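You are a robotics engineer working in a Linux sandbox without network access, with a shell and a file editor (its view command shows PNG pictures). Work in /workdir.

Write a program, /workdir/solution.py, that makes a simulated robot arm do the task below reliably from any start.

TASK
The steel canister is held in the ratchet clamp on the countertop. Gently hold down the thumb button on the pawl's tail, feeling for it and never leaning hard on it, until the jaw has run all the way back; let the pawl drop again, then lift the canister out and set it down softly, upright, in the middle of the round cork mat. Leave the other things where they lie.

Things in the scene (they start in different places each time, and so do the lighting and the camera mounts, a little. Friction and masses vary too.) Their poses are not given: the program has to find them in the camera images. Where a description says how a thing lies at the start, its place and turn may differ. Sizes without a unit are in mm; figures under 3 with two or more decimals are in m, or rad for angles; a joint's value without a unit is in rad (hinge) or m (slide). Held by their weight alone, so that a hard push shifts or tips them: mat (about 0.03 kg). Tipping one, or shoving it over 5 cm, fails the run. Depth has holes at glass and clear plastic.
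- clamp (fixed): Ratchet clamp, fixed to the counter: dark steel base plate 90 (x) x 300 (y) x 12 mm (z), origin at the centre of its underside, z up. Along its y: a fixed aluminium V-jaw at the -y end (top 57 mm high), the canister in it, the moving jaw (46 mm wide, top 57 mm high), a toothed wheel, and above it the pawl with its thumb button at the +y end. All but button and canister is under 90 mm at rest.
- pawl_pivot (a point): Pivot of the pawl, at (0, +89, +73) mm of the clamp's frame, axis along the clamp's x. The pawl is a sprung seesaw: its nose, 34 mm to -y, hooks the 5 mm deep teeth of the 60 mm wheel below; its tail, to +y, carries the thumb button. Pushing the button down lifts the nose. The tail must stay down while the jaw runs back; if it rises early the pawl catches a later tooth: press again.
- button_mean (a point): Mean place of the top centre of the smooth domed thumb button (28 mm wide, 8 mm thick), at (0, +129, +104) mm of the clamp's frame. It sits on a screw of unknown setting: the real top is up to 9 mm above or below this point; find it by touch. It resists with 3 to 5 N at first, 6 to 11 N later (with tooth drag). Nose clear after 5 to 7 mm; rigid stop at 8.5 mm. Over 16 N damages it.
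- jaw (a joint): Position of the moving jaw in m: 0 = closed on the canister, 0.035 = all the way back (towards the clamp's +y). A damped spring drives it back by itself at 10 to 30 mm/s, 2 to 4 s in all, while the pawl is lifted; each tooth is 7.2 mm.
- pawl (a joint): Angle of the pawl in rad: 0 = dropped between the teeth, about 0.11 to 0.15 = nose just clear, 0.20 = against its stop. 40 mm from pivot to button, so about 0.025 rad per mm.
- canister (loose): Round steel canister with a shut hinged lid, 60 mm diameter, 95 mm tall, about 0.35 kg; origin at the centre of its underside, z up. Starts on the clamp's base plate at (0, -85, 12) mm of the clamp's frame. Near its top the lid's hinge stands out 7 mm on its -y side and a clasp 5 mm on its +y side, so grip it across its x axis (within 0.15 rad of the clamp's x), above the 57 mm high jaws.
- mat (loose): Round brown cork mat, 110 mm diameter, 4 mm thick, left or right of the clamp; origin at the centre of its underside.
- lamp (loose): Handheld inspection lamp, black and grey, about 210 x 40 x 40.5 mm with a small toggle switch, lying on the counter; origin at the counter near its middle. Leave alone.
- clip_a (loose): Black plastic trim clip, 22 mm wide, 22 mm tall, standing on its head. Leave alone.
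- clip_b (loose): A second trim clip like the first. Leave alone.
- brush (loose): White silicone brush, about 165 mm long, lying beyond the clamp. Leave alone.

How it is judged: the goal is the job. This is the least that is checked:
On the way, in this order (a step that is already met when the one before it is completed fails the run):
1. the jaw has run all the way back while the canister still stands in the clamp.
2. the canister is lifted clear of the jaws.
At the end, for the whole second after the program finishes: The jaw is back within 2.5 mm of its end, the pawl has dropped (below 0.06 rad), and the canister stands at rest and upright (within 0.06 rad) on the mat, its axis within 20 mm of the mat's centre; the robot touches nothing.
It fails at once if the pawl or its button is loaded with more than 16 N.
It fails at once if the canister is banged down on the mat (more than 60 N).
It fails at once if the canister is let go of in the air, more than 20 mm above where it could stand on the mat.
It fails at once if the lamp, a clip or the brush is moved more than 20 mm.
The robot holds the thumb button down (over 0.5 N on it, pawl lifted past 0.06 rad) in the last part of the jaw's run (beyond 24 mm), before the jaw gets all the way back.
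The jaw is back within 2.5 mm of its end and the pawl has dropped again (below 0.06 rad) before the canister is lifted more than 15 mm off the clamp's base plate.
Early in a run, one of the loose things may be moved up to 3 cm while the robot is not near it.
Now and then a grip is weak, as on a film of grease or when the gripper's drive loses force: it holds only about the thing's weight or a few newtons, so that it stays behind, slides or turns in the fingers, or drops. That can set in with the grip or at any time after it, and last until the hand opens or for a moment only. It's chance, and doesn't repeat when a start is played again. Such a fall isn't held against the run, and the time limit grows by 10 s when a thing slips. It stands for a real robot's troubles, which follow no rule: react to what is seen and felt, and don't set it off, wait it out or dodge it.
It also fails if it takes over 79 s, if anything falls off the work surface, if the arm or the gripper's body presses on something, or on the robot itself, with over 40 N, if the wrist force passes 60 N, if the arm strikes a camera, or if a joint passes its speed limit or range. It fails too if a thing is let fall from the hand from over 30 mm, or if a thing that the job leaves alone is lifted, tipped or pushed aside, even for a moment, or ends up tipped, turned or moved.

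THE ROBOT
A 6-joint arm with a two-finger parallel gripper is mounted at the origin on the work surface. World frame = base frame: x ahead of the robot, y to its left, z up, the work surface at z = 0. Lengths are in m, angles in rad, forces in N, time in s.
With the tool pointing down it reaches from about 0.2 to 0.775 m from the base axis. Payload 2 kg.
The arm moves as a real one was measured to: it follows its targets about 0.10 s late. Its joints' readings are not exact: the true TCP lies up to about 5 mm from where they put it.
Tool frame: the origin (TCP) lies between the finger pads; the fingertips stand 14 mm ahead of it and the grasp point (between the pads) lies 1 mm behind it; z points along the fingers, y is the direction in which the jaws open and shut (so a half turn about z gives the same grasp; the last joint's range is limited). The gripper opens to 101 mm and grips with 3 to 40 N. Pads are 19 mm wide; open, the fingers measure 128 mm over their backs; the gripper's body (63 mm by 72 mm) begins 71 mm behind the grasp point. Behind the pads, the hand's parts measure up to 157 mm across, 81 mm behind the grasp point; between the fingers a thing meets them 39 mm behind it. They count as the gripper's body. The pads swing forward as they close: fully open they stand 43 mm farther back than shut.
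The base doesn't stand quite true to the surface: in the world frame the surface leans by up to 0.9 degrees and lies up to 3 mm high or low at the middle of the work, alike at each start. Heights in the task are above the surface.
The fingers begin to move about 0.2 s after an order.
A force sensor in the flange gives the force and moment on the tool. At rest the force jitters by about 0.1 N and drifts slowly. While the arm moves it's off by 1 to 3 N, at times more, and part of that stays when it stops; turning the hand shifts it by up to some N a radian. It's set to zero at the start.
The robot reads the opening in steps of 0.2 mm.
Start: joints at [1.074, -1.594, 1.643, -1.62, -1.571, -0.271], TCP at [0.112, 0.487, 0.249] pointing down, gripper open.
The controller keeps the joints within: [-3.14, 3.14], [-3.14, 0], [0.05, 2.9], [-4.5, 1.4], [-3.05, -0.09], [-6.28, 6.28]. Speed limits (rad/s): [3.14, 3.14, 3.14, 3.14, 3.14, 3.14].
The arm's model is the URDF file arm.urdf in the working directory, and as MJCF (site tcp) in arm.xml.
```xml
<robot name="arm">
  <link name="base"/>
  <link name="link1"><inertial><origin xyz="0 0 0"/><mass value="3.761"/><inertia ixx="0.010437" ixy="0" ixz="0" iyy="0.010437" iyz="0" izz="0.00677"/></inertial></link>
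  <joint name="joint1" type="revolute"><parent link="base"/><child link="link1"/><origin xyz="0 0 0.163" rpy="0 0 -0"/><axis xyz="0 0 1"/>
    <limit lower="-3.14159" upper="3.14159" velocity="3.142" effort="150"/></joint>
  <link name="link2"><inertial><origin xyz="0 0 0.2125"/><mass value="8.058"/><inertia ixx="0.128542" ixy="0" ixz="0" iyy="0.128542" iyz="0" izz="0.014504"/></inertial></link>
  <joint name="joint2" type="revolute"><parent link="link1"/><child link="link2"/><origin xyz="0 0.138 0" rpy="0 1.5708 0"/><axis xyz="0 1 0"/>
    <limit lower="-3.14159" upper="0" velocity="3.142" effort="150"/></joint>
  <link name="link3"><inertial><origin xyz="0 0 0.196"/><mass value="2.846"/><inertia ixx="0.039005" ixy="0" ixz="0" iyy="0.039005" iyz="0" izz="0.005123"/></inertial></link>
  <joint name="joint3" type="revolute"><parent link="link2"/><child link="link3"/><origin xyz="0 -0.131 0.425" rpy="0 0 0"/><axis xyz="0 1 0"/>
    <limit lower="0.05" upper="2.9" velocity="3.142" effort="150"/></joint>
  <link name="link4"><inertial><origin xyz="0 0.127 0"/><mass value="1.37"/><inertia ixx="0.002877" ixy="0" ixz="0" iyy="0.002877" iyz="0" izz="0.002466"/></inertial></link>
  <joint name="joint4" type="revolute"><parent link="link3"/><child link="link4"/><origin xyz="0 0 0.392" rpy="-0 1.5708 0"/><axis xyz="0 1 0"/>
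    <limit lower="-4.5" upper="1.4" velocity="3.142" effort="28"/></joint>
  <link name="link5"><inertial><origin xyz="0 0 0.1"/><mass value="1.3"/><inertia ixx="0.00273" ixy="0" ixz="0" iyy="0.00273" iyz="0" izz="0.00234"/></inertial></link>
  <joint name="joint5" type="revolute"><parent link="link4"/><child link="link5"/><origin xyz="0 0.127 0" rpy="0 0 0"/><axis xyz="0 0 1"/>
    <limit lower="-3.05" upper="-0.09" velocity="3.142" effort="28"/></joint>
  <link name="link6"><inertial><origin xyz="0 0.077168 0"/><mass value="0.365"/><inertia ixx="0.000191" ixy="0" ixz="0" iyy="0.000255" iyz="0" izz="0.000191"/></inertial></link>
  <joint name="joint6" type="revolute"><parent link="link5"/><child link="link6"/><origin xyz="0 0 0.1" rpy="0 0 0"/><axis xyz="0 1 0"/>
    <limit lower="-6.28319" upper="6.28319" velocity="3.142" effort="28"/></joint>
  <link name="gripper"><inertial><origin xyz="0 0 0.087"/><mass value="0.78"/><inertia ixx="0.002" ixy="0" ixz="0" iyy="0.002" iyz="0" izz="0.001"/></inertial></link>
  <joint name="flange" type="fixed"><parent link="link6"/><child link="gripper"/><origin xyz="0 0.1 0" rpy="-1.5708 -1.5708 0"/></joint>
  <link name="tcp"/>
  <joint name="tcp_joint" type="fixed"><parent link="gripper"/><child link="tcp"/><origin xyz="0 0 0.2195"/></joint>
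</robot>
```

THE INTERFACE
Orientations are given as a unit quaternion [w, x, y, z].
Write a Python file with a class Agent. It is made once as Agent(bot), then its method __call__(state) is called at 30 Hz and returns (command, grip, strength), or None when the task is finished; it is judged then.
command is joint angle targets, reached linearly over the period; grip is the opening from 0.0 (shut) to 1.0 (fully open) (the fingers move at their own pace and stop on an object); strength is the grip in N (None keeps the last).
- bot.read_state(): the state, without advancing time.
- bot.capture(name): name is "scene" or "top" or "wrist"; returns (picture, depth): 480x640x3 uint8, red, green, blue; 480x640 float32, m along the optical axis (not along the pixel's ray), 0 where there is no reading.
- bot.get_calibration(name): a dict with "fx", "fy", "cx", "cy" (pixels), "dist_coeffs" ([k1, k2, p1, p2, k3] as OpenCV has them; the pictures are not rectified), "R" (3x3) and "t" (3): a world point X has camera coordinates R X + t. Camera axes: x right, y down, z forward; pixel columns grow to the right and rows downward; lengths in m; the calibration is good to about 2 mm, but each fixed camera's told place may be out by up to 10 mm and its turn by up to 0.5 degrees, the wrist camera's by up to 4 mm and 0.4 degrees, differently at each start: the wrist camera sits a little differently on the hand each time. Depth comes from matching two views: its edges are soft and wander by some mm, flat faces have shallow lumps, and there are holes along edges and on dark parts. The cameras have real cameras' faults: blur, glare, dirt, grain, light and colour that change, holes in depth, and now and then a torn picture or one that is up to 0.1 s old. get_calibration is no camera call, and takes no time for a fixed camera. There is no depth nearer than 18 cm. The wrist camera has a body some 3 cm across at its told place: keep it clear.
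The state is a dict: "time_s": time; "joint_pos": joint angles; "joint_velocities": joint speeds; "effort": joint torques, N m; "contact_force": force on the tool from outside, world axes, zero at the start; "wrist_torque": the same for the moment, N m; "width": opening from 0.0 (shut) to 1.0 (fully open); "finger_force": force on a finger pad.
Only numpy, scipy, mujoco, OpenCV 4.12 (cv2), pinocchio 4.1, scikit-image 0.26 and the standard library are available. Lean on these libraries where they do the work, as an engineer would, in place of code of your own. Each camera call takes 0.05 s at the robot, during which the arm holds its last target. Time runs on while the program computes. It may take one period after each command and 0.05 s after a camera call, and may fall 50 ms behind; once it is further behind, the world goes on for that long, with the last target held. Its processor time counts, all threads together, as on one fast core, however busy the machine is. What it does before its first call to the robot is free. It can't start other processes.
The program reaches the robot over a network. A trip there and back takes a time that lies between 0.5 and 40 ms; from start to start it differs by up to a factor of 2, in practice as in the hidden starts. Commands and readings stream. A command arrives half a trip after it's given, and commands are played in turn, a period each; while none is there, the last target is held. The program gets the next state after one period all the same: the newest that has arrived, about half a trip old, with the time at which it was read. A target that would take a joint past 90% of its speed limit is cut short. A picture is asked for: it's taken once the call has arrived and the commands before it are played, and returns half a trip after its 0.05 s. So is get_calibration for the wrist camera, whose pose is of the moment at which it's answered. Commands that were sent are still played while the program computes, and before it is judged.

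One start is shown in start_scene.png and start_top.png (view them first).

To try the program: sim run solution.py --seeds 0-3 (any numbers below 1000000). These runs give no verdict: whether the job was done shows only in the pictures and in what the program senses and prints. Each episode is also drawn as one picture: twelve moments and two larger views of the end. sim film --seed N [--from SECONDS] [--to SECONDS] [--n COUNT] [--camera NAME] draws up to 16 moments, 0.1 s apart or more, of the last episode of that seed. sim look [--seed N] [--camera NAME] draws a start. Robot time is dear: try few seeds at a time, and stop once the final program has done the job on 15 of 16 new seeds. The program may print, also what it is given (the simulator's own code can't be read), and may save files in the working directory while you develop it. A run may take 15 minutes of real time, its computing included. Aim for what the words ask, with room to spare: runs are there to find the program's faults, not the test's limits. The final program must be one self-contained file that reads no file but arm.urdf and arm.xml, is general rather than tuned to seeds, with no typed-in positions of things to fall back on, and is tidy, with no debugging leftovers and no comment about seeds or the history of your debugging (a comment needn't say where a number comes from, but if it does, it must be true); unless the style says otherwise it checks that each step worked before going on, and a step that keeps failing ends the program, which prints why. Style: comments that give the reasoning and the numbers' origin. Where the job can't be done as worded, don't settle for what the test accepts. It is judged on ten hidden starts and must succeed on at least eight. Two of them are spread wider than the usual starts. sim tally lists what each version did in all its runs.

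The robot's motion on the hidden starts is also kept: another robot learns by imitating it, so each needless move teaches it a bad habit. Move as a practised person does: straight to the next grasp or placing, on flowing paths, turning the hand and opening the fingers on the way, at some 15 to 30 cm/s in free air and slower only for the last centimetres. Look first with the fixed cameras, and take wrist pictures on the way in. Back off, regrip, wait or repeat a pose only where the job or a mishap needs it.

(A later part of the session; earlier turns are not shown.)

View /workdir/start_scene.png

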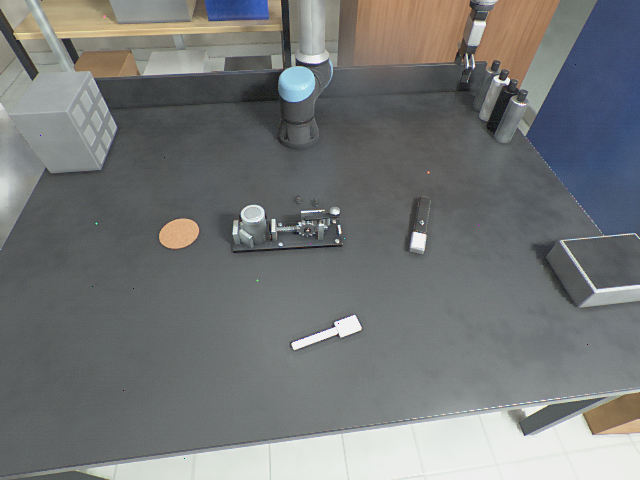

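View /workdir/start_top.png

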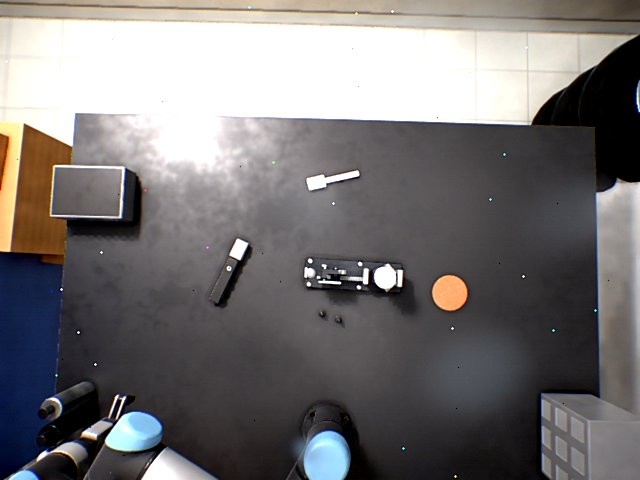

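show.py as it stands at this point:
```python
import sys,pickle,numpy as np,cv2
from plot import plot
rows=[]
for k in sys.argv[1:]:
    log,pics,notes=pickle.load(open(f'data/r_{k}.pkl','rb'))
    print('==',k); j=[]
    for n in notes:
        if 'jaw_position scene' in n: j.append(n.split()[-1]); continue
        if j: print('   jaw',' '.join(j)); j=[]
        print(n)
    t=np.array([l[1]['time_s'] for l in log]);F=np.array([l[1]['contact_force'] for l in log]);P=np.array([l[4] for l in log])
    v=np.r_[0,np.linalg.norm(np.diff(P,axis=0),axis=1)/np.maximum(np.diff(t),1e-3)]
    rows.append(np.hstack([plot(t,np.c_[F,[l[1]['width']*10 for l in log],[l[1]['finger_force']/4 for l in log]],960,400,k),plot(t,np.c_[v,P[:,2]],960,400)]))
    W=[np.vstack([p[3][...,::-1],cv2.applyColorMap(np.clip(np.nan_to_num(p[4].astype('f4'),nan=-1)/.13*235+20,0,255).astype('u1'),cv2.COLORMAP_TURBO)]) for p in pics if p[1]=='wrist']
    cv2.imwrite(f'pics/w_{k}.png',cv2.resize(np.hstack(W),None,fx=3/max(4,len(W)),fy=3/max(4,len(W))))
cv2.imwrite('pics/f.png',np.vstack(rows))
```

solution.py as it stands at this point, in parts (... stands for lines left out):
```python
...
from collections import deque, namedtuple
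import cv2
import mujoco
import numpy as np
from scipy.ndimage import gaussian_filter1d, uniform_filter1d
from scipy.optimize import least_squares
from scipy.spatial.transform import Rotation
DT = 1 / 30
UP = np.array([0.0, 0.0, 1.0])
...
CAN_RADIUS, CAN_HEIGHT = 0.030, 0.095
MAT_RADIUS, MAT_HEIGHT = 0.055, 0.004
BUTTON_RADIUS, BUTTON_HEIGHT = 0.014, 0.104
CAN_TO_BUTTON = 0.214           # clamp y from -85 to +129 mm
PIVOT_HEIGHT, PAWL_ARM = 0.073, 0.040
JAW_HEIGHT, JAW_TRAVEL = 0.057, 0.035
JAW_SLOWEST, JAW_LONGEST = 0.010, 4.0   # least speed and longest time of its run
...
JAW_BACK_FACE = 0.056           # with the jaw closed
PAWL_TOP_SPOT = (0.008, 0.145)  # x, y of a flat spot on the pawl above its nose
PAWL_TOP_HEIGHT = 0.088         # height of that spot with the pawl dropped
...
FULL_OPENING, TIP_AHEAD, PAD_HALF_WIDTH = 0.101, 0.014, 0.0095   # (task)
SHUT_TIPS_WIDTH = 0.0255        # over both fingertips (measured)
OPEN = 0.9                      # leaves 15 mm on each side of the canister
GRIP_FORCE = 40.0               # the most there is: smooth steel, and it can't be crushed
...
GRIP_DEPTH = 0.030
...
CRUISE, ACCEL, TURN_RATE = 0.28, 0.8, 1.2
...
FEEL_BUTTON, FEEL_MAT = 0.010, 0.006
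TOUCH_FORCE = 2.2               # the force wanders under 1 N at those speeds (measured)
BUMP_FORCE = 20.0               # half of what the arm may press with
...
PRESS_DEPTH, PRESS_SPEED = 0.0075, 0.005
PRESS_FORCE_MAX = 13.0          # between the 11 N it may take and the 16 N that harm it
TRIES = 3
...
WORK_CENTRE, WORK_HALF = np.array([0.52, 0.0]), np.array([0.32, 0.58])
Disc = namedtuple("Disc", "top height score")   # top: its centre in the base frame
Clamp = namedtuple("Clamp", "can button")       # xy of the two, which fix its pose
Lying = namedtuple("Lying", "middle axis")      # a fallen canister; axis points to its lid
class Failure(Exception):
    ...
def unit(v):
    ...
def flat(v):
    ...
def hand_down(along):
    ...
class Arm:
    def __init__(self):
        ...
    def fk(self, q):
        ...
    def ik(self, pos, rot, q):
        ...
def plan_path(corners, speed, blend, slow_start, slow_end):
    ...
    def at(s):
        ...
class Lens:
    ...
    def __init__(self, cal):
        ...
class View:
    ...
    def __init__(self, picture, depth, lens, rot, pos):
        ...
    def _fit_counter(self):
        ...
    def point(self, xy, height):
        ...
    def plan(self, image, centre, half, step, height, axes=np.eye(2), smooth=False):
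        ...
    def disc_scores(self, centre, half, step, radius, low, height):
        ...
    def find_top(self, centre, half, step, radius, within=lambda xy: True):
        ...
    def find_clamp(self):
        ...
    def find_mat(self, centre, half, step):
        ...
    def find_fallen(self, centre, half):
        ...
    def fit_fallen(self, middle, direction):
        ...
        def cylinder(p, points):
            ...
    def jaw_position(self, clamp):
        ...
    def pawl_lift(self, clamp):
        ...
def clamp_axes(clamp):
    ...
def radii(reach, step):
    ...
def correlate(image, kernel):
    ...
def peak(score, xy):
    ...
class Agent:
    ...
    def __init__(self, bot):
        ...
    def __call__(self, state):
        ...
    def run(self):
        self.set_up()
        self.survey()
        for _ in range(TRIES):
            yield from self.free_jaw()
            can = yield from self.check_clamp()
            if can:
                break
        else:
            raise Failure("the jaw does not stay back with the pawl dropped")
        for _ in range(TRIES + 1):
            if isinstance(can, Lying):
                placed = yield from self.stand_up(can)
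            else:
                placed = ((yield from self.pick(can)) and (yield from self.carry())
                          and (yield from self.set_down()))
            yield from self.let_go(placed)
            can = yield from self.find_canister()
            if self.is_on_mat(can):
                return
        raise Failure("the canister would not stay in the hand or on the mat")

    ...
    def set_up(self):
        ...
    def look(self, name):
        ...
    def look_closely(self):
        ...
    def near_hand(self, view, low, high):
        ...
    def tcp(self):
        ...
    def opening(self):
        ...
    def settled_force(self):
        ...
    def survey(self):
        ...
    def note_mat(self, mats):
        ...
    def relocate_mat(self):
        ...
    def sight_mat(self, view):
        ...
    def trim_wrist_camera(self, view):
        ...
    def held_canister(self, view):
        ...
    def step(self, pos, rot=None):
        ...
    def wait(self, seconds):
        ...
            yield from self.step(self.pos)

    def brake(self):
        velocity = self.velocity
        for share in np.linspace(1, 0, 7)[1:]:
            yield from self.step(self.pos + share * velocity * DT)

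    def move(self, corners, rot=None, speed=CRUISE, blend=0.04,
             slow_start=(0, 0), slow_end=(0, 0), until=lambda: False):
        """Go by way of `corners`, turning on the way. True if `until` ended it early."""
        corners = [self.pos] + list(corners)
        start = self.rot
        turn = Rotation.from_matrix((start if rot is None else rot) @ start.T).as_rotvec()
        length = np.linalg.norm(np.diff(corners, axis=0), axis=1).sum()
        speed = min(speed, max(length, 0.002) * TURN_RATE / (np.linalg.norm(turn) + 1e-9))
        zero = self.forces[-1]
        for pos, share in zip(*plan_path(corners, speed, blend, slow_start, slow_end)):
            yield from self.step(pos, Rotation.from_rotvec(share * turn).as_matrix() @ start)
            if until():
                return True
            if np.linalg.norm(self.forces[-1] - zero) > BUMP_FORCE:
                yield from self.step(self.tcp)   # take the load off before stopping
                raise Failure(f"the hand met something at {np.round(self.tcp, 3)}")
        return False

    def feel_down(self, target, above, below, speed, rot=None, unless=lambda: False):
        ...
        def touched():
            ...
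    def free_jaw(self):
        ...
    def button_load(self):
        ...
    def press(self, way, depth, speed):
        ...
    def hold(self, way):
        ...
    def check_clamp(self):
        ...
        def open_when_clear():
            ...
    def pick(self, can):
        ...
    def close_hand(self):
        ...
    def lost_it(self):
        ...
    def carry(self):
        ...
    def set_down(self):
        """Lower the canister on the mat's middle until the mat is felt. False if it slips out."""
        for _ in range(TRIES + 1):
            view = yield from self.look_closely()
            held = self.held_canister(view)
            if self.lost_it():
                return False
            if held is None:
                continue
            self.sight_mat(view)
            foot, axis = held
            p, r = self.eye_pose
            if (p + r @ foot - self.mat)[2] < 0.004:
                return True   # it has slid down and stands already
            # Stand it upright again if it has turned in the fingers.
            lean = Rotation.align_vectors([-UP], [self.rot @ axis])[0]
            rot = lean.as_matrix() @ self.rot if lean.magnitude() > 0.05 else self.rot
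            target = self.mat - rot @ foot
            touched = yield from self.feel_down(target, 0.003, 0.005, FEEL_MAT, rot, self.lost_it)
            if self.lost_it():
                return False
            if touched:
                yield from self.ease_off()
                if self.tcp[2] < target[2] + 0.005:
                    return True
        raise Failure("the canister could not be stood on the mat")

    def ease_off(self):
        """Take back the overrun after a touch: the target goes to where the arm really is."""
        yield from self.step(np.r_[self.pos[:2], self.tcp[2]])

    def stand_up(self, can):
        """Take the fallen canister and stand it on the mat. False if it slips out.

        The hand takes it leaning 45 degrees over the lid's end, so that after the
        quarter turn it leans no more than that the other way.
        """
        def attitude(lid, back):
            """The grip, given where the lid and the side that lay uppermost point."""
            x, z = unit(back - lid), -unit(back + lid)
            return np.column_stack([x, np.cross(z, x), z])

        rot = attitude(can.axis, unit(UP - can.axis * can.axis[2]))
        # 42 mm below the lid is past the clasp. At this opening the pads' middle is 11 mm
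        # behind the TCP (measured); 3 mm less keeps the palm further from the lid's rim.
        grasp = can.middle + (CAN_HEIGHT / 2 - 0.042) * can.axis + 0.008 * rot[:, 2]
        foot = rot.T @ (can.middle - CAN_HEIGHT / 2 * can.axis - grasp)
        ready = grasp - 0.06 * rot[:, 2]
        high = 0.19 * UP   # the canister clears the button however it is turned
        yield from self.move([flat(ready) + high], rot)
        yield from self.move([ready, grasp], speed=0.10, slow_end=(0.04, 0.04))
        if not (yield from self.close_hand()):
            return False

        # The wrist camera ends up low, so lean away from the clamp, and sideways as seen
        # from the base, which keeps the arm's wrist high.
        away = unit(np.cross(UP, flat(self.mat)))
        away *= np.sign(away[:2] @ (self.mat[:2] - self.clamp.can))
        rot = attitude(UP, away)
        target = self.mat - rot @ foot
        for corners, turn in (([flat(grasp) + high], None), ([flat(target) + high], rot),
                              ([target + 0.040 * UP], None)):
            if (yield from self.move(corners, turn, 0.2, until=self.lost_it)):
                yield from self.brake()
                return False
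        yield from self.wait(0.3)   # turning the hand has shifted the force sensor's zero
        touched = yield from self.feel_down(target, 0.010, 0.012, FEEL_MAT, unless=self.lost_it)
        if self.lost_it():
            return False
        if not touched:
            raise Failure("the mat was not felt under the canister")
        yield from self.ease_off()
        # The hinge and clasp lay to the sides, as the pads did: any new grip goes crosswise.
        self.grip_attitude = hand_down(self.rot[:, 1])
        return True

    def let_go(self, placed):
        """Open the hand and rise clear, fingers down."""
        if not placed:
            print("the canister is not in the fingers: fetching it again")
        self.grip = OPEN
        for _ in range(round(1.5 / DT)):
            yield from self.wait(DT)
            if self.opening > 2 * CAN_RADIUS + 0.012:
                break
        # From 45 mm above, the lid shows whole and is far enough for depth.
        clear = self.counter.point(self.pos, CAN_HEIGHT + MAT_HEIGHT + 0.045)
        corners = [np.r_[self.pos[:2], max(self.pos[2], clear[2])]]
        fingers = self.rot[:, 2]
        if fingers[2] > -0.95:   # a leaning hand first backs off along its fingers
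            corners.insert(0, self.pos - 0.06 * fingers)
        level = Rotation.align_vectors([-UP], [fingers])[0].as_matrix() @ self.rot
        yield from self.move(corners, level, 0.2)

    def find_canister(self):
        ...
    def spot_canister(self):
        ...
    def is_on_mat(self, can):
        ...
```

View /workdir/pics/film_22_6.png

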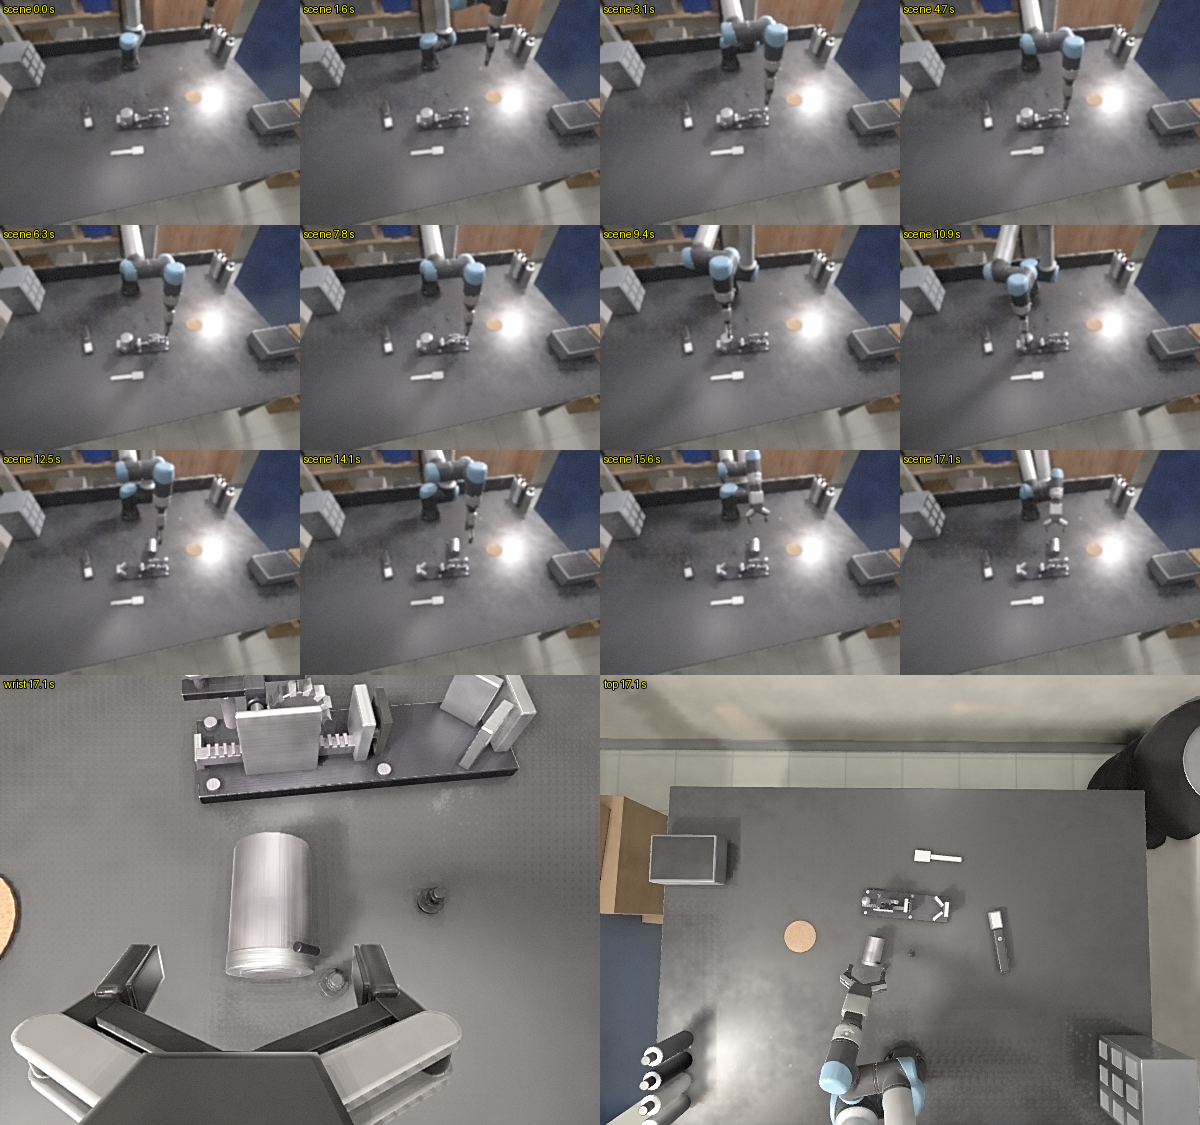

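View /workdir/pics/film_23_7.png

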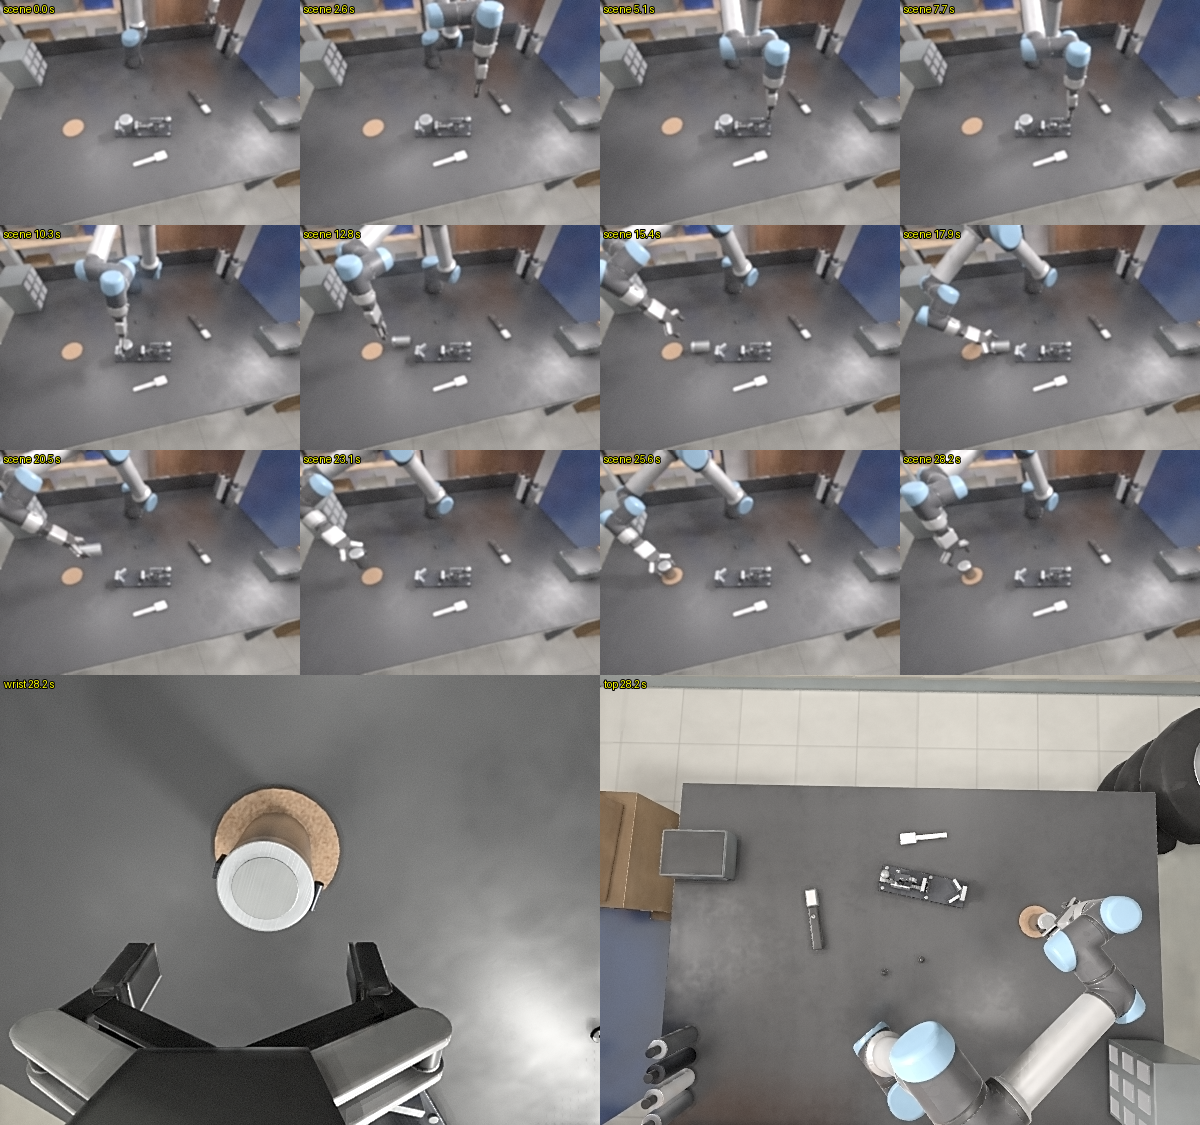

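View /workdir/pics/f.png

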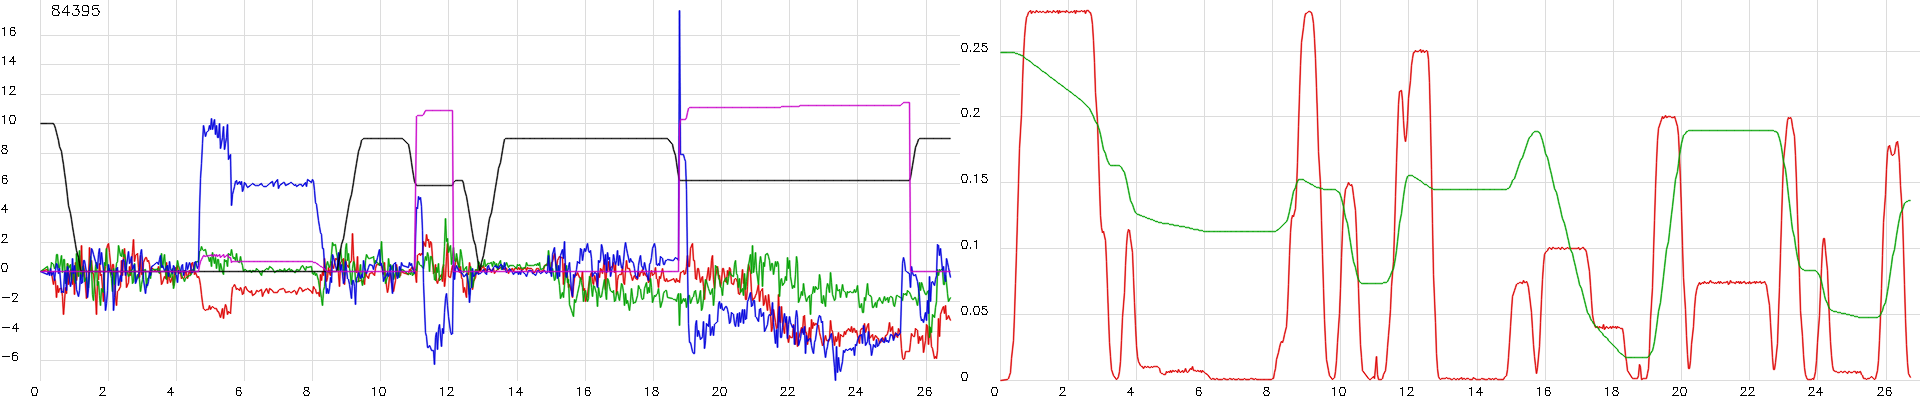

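```bash
cd /workdir; python3 - <<'E'
s=open('solution.py').read()
def rep(a,b):
    global s
    assert s.count(a)==1,(a,s.count(a)); s=s.replace(a,b)
def between(a,b,new):
    global s
    i=s.index(a); j=s.index(b,i) if b else len(s); s=s[:i]+new+s[j:]
rep('''        start = self.rot
        turn = Rotation.from_matrix((start if rot is None else rot) @ start.T).as_rotvec()
''','''        start = Rotation.from_matrix(self.rot)
        yaw, tilt = self.split_turn(self.rot if rot is None else rot)
''')
rep("(np.linalg.norm(turn) + 1e-9))","(np.linalg.norm([yaw, *tilt]) + 1e-9))")
rep('''            yield from self.step(pos, Rotation.from_rotvec(share * turn).as_matrix() @ start)
''','''            turned = Rotation.from_rotvec(share * yaw * UP) * start * Rotation.from_rotvec(share * tilt)
            yield from self.step(pos, turned.as_matrix())
''')
rep('''    def move(self''','''    def split_turn(self, rot):
        """The turn to `rot` as a yaw about the vertical and a tilt in the tool's frame."""
        now, then = self.rot[:, 1], rot[:, 1]   # the jaws' direction, always about level
        yaw = np.arctan2(np.cross(now, then)[2], now[:2] @ then[:2])
        # Joint 6 turns by about -yaw; go the long way round if it would get near its 6.28.
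        if abs(yaw) > 0.5 and abs(self.q[5] - yaw) > max(5.0, abs(self.q[5])):
            yaw -= np.copysign(2 * np.pi, yaw)
        yawed = Rotation.from_rotvec(yaw * UP).as_matrix() @ self.rot
        return yaw, Rotation.from_matrix(yawed.T @ rot).as_rotvec()

    def move(self''')
rep('''        for _ in range(TRIES + 1):
            if isinstance(can, Lying):
                placed = yield from self.stand_up(can)
''','''        for _ in range(TRIES + 2):   # righting a fallen canister may take two of these
            if isinstance(can, Lying):
                placed = yield from self.right_fallen(can)
''')
between("    def stand_up(self","    def let_go",'''    # ----- a canister that has slipped out and fallen over

    def right_fallen(self, can):
        """One step towards standing the fallen canister on the mat. False if it slips out.

        The hand takes it leaning 45 degrees over the lid's end, so that after the
        quarter turn it leans no more than that the other way. Where the arm can't
        lean that way, the canister is first laid on the mat, turned to suit.
        """
        def leaning(lid, back):
            """That grip, given where the lid and the side that lay uppermost point."""
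            x, z = unit(back - lid), -unit(back + lid)
            return np.column_stack([x, np.cross(z, x), z])

        # At the mat the hand leans away from the clamp, and sideways as seen from the
        # base: the arm neither folds up nor has to stretch.
        away = unit(np.cross(UP, flat(self.mat)))
        away *= np.sign(away[:2] @ (self.mat[:2] - self.clamp.can))
        if self.can_lean(can):
            take, put = leaning(can.axis, unit(UP - can.axis * can.axis[2])), leaning(UP, away)
            middle_up = CAN_HEIGHT / 2
        else:
            take, put, middle_up = hand_down(-can.axis), hand_down(-away), CAN_RADIUS

        # Grip the middle, clear of the clasp. At this opening the fingertips are 3.5 mm
        # ahead of the TCP (measured), so this puts them 10 mm past the axis.
        ahead = 0.0065
        grasp = can.middle + ahead * take[:, 2]
        ready = grasp - 0.06 * take[:, 2]
        high = 0.19 * UP   # the canister clears the button however it is turned
        yield from self.move([flat(ready) + high], take)
        yield from self.move([ready, grasp], speed=0.15, slow_end=(0.03, 0.05))
        if not (yield from self.close_hand()):
            return False

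        target = self.mat + middle_up * UP + ahead * put[:, 2]
        for corner, rot in ((flat(grasp) + high, None), (flat(target) + high, put),
                            (target + 0.040 * UP, None)):
            if (yield from self.move([corner], rot, 0.2, until=self.lost_it)):
                yield from self.brake()
                return False
        yield from self.wait(0.3)   # turning the hand has shifted the force sensor's zero
        touched = yield from self.feel_down(target, 0.008, 0.012, FEEL_MAT, unless=self.lost_it)
        if self.lost_it():
            return False
        if not touched:
            raise Failure("the mat was not felt under the canister")
        yield from self.ease_off()
        # It lay with hinge and clasp to the sides, like the pads: a new grip goes crosswise.
        self.grip_attitude = hand_down(self.rot[:, 1])
        return True

    def can_lean(self, can):
        """Is there room for the hand and the arm over the lid's end?"""
        # The wrist is 0.32 m up the leaning hand, so 0.23 m out.
        wrist = np.linalg.norm((can.middle + 0.23 * can.axis)[:2])
        # The hand's body is lower than the button for the first 0.13 m, and 0.16 m wide.
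        body = can.middle[:2] + np.outer([0.06, 0.13], can.axis[:2])
        x, y = ((body - self.clamp.can) @ clamp_axes(self.clamp).T).T
        over_clamp = np.any((np.abs(x) < 0.11) & (y > -0.09) & (y < 0.28))
        return 0.40 < wrist < 0.75 and not over_clamp

    # ----- letting go, and checking

''')
open('solution.py','w').write(s)
E
sed -i "s/'stand_up'/'right_fallen'/" devtail.py
mk(){ (cat solution.py devtail.py fault.py; echo "MODE,T0,T1='$1',$2,$3") > dev.py; sim run dev.py --seeds $4; }
(mk drop 1.0 .3 6; mk drop .75 .3 14;  mk drop 1.5 .3 9) | tee out.txt;  python3 show.py $(grep -o 'log [0-9]*' out.txt | cut -c5-) | awk '$1>11 || /==/' | grep -v '>\|<press\|<free\|<hold\|<check\|jaw'
```

View /workdir/pics/f.png

```text
seed 6: ran (40.07 s, 0.23 s of it while the program computed)
  peaks (forces smoothed over 0.04 s; joint_speed as a share of its limit): {'wrist_N': 12.26, 'joint_speed': 0.49}
  printed:
    the canister is not in the fingers: fetching it again
    done: the canister stands 5.1 mm from the mat's centre
    log 88124
seed 6 drawn, picture: /workdir/pics/film_24_6.png
1 run
seed 14: ran (27.17 s, 0.13 s of it while the program computed)
  peaks (forces smoothed over 0.04 s; joint_speed as a share of its limit): {'wrist_N': 9.91, 'joint_speed': 0.42}
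  printed:
    the canister is not in the fingers: fetching it again
    done: the canister stands 9.3 mm from the mat's centre
    log 90938
seed 14 drawn, picture: /workdir/pics/film_25_14.png
1 run
seed 9: ran (30.17 s, 0.18 s of it while the program computed)
  peaks (forces smoothed over 0.04 s; joint_speed as a share of its limit): {'wrist_N': 10.59, 'joint_speed': 0.56}
  printed:
    the canister is not in the fingers: fetching it again
    done: the canister stands 4.8 mm from the mat's centre
    log 85968
seed 9 drawn, picture: /workdir/pics/film_26_9.png
1 run
== 88124
11.13 <close_hand  True [541.9 -87.9  76.6]
11.13 <pick  True [541.9 -87.9  76.6]
12.97 <carry  False [465.9 153.5 161.9]
13.90 <let_go  None [466.  158.9 161.8]
14.03 find_top wrist [542.3  66.2  86.9] h87.8 s0.11
14.03 find_fallen wrist [397.4 109.1] [-979.6  201.1]
14.40 find_fallen wrist [397.5 109. ] [-987.6  157.2]
14.40 fit_fallen wrist [394.9 104.9  30.2] [-977.7  209.9   10.2]
14.40 <find_canister  [394.9 104.9  30.2] [-977.7  209.9   10.2] [466.  158.9 161.8]
17.96 find_mat top [438.7 369.2   3.5] h4.0 s0.45
17.96 find_mat scene [443.8 365.4   6.5] h4.0 s0.58
18.44 <close_hand  True [395.4 104.8  24.1]
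24.31 <feel_down  True [435.7 366.2  31.3]
24.34 <right_fallen  True [435.7 366.3  31.2]
25.61 <let_go  None [436.2 366.5 144.4]
25.74 find_top wrist None
25.74 find_fallen wrist [435.  366.3] [-645.2  764. ]
26.11 find_fallen wrist [435.1 366.9] [-651.8  758.4]
26.11 fit_fallen wrist [436.7 365.7  36.3] [-652.4  757.8   11.7]
26.11 <find_canister  [436.7 365.7  36.3] [-652.4  757.8   11.7] [435.9 366.3 147.2]
28.97 find_mat top [440.  363.2   3.5] h4.0 s0.62
28.97 find_mat scene [444.1 365.3   6.5] h4.0 s0.37
29.45 <close_hand  True [439.9 362.3  32. ]
37.12 <feel_down  True [440.2 360.3  48.8]
37.15 <right_fallen  True [440.2 360.3  48.8]
38.45 <let_go  None [439.9 361.2 145. ]
38.58 find_top wrist [437.1 360.8 103.1] h100.5 s0.97
38.58 find_mat wrist [442.2 360.9   6.7] h4.0 s0.64
38.58 <find_canister  [437.1 360.8 103.1] h100.5 s0.97 [440.6 360.1 147. ]
== 90938
11.08 <close_hand  True [667.8   7.3  75.7]
11.08 <pick  True [667.8   7.3  75.7]
12.65 <carry  False [ 587.8 -168.   143.9]
13.58 <let_go  None [ 585.7 -172.7  143.4]
13.72 find_top wrist None
13.72 find_fallen wrist [ 595.9 -107.6] [-898.3 -439.4]
14.07 find_fallen wrist [ 595.9 -105.9] [-890.6 -454.8]
14.07 fit_fallen wrist [ 597.  -107.1   24.7] [-883.2 -469.     2.3]
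14.07 <find_canister  [ 597.  -107.1   24.7] [-883.2 -469.     2.3] [ 585.7 -172.8  143.4]
17.60 find_mat top [ 568.2 -213.6    2. ] h4.0 s0.52
17.60 find_mat scene [ 564.6 -212.2   -2.7] h4.0 s0.67
18.09 <close_hand  True [ 601.4 -105.    20.7]
24.26 <feel_down  True [ 566.7 -219.6   45.4]
24.29 <right_fallen  True [ 566.8 -219.6   45.3]
25.59 <let_go  None [ 566.7 -220.3  136.9]
25.73 find_top wrist [ 567.9 -227.7   94. ] h100.6 s0.97
25.73 find_mat wrist [ 562.  -220.4   -2.4] h4.0 s0.59
25.73 <find_canister  [ 567.9 -227.7   94. ] h100.6 s0.97 [ 567.  -219.3  138.5]
== 85968
11.28 <close_hand  True [ 673.8 -175.1   72.5]
11.28 <pick  True [ 673.8 -175.1   72.5]
13.61 <carry  False [525.5 160.9 151.8]
14.54 <let_go  None [525.  166.1 151.5]
14.68 find_top wrist None
14.68 find_fallen wrist [502.1 160.5] [-319.8  947.5]
15.04 find_fallen wrist [502.5 160.6] [-275.3  961.3]
15.04 fit_fallen wrist [500.7 160.7  30.2] [-301.8  949.1   89.9]
15.04 <find_canister  [500.7 160.7  30.2] [-301.8  949.1   89.9] [525.  166.1 151.5]
19.81 find_mat top [625.3 203.7   7.2] h4.0 s0.08
19.81 find_mat scene [515.4 290.3   6.4] h4.0 s0.76
20.29 <close_hand  True [502.2 156.6  25.5]
27.26 <feel_down  True [518.1 278.5  49.4]
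27.29 <right_fallen  True [518.1 278.5  49.3]
28.59 <let_go  None [518.  279.3 143.7]
28.73 find_top wrist [513.5 283.1  99.5] h100.9 s0.95
28.73 find_mat wrist [518.  281.5   2.6] h4.0 s0.64
28.73 <find_canister  [513.5 283.1  99.5] h100.9 s0.95 [518.4 278.3 145.5]
```

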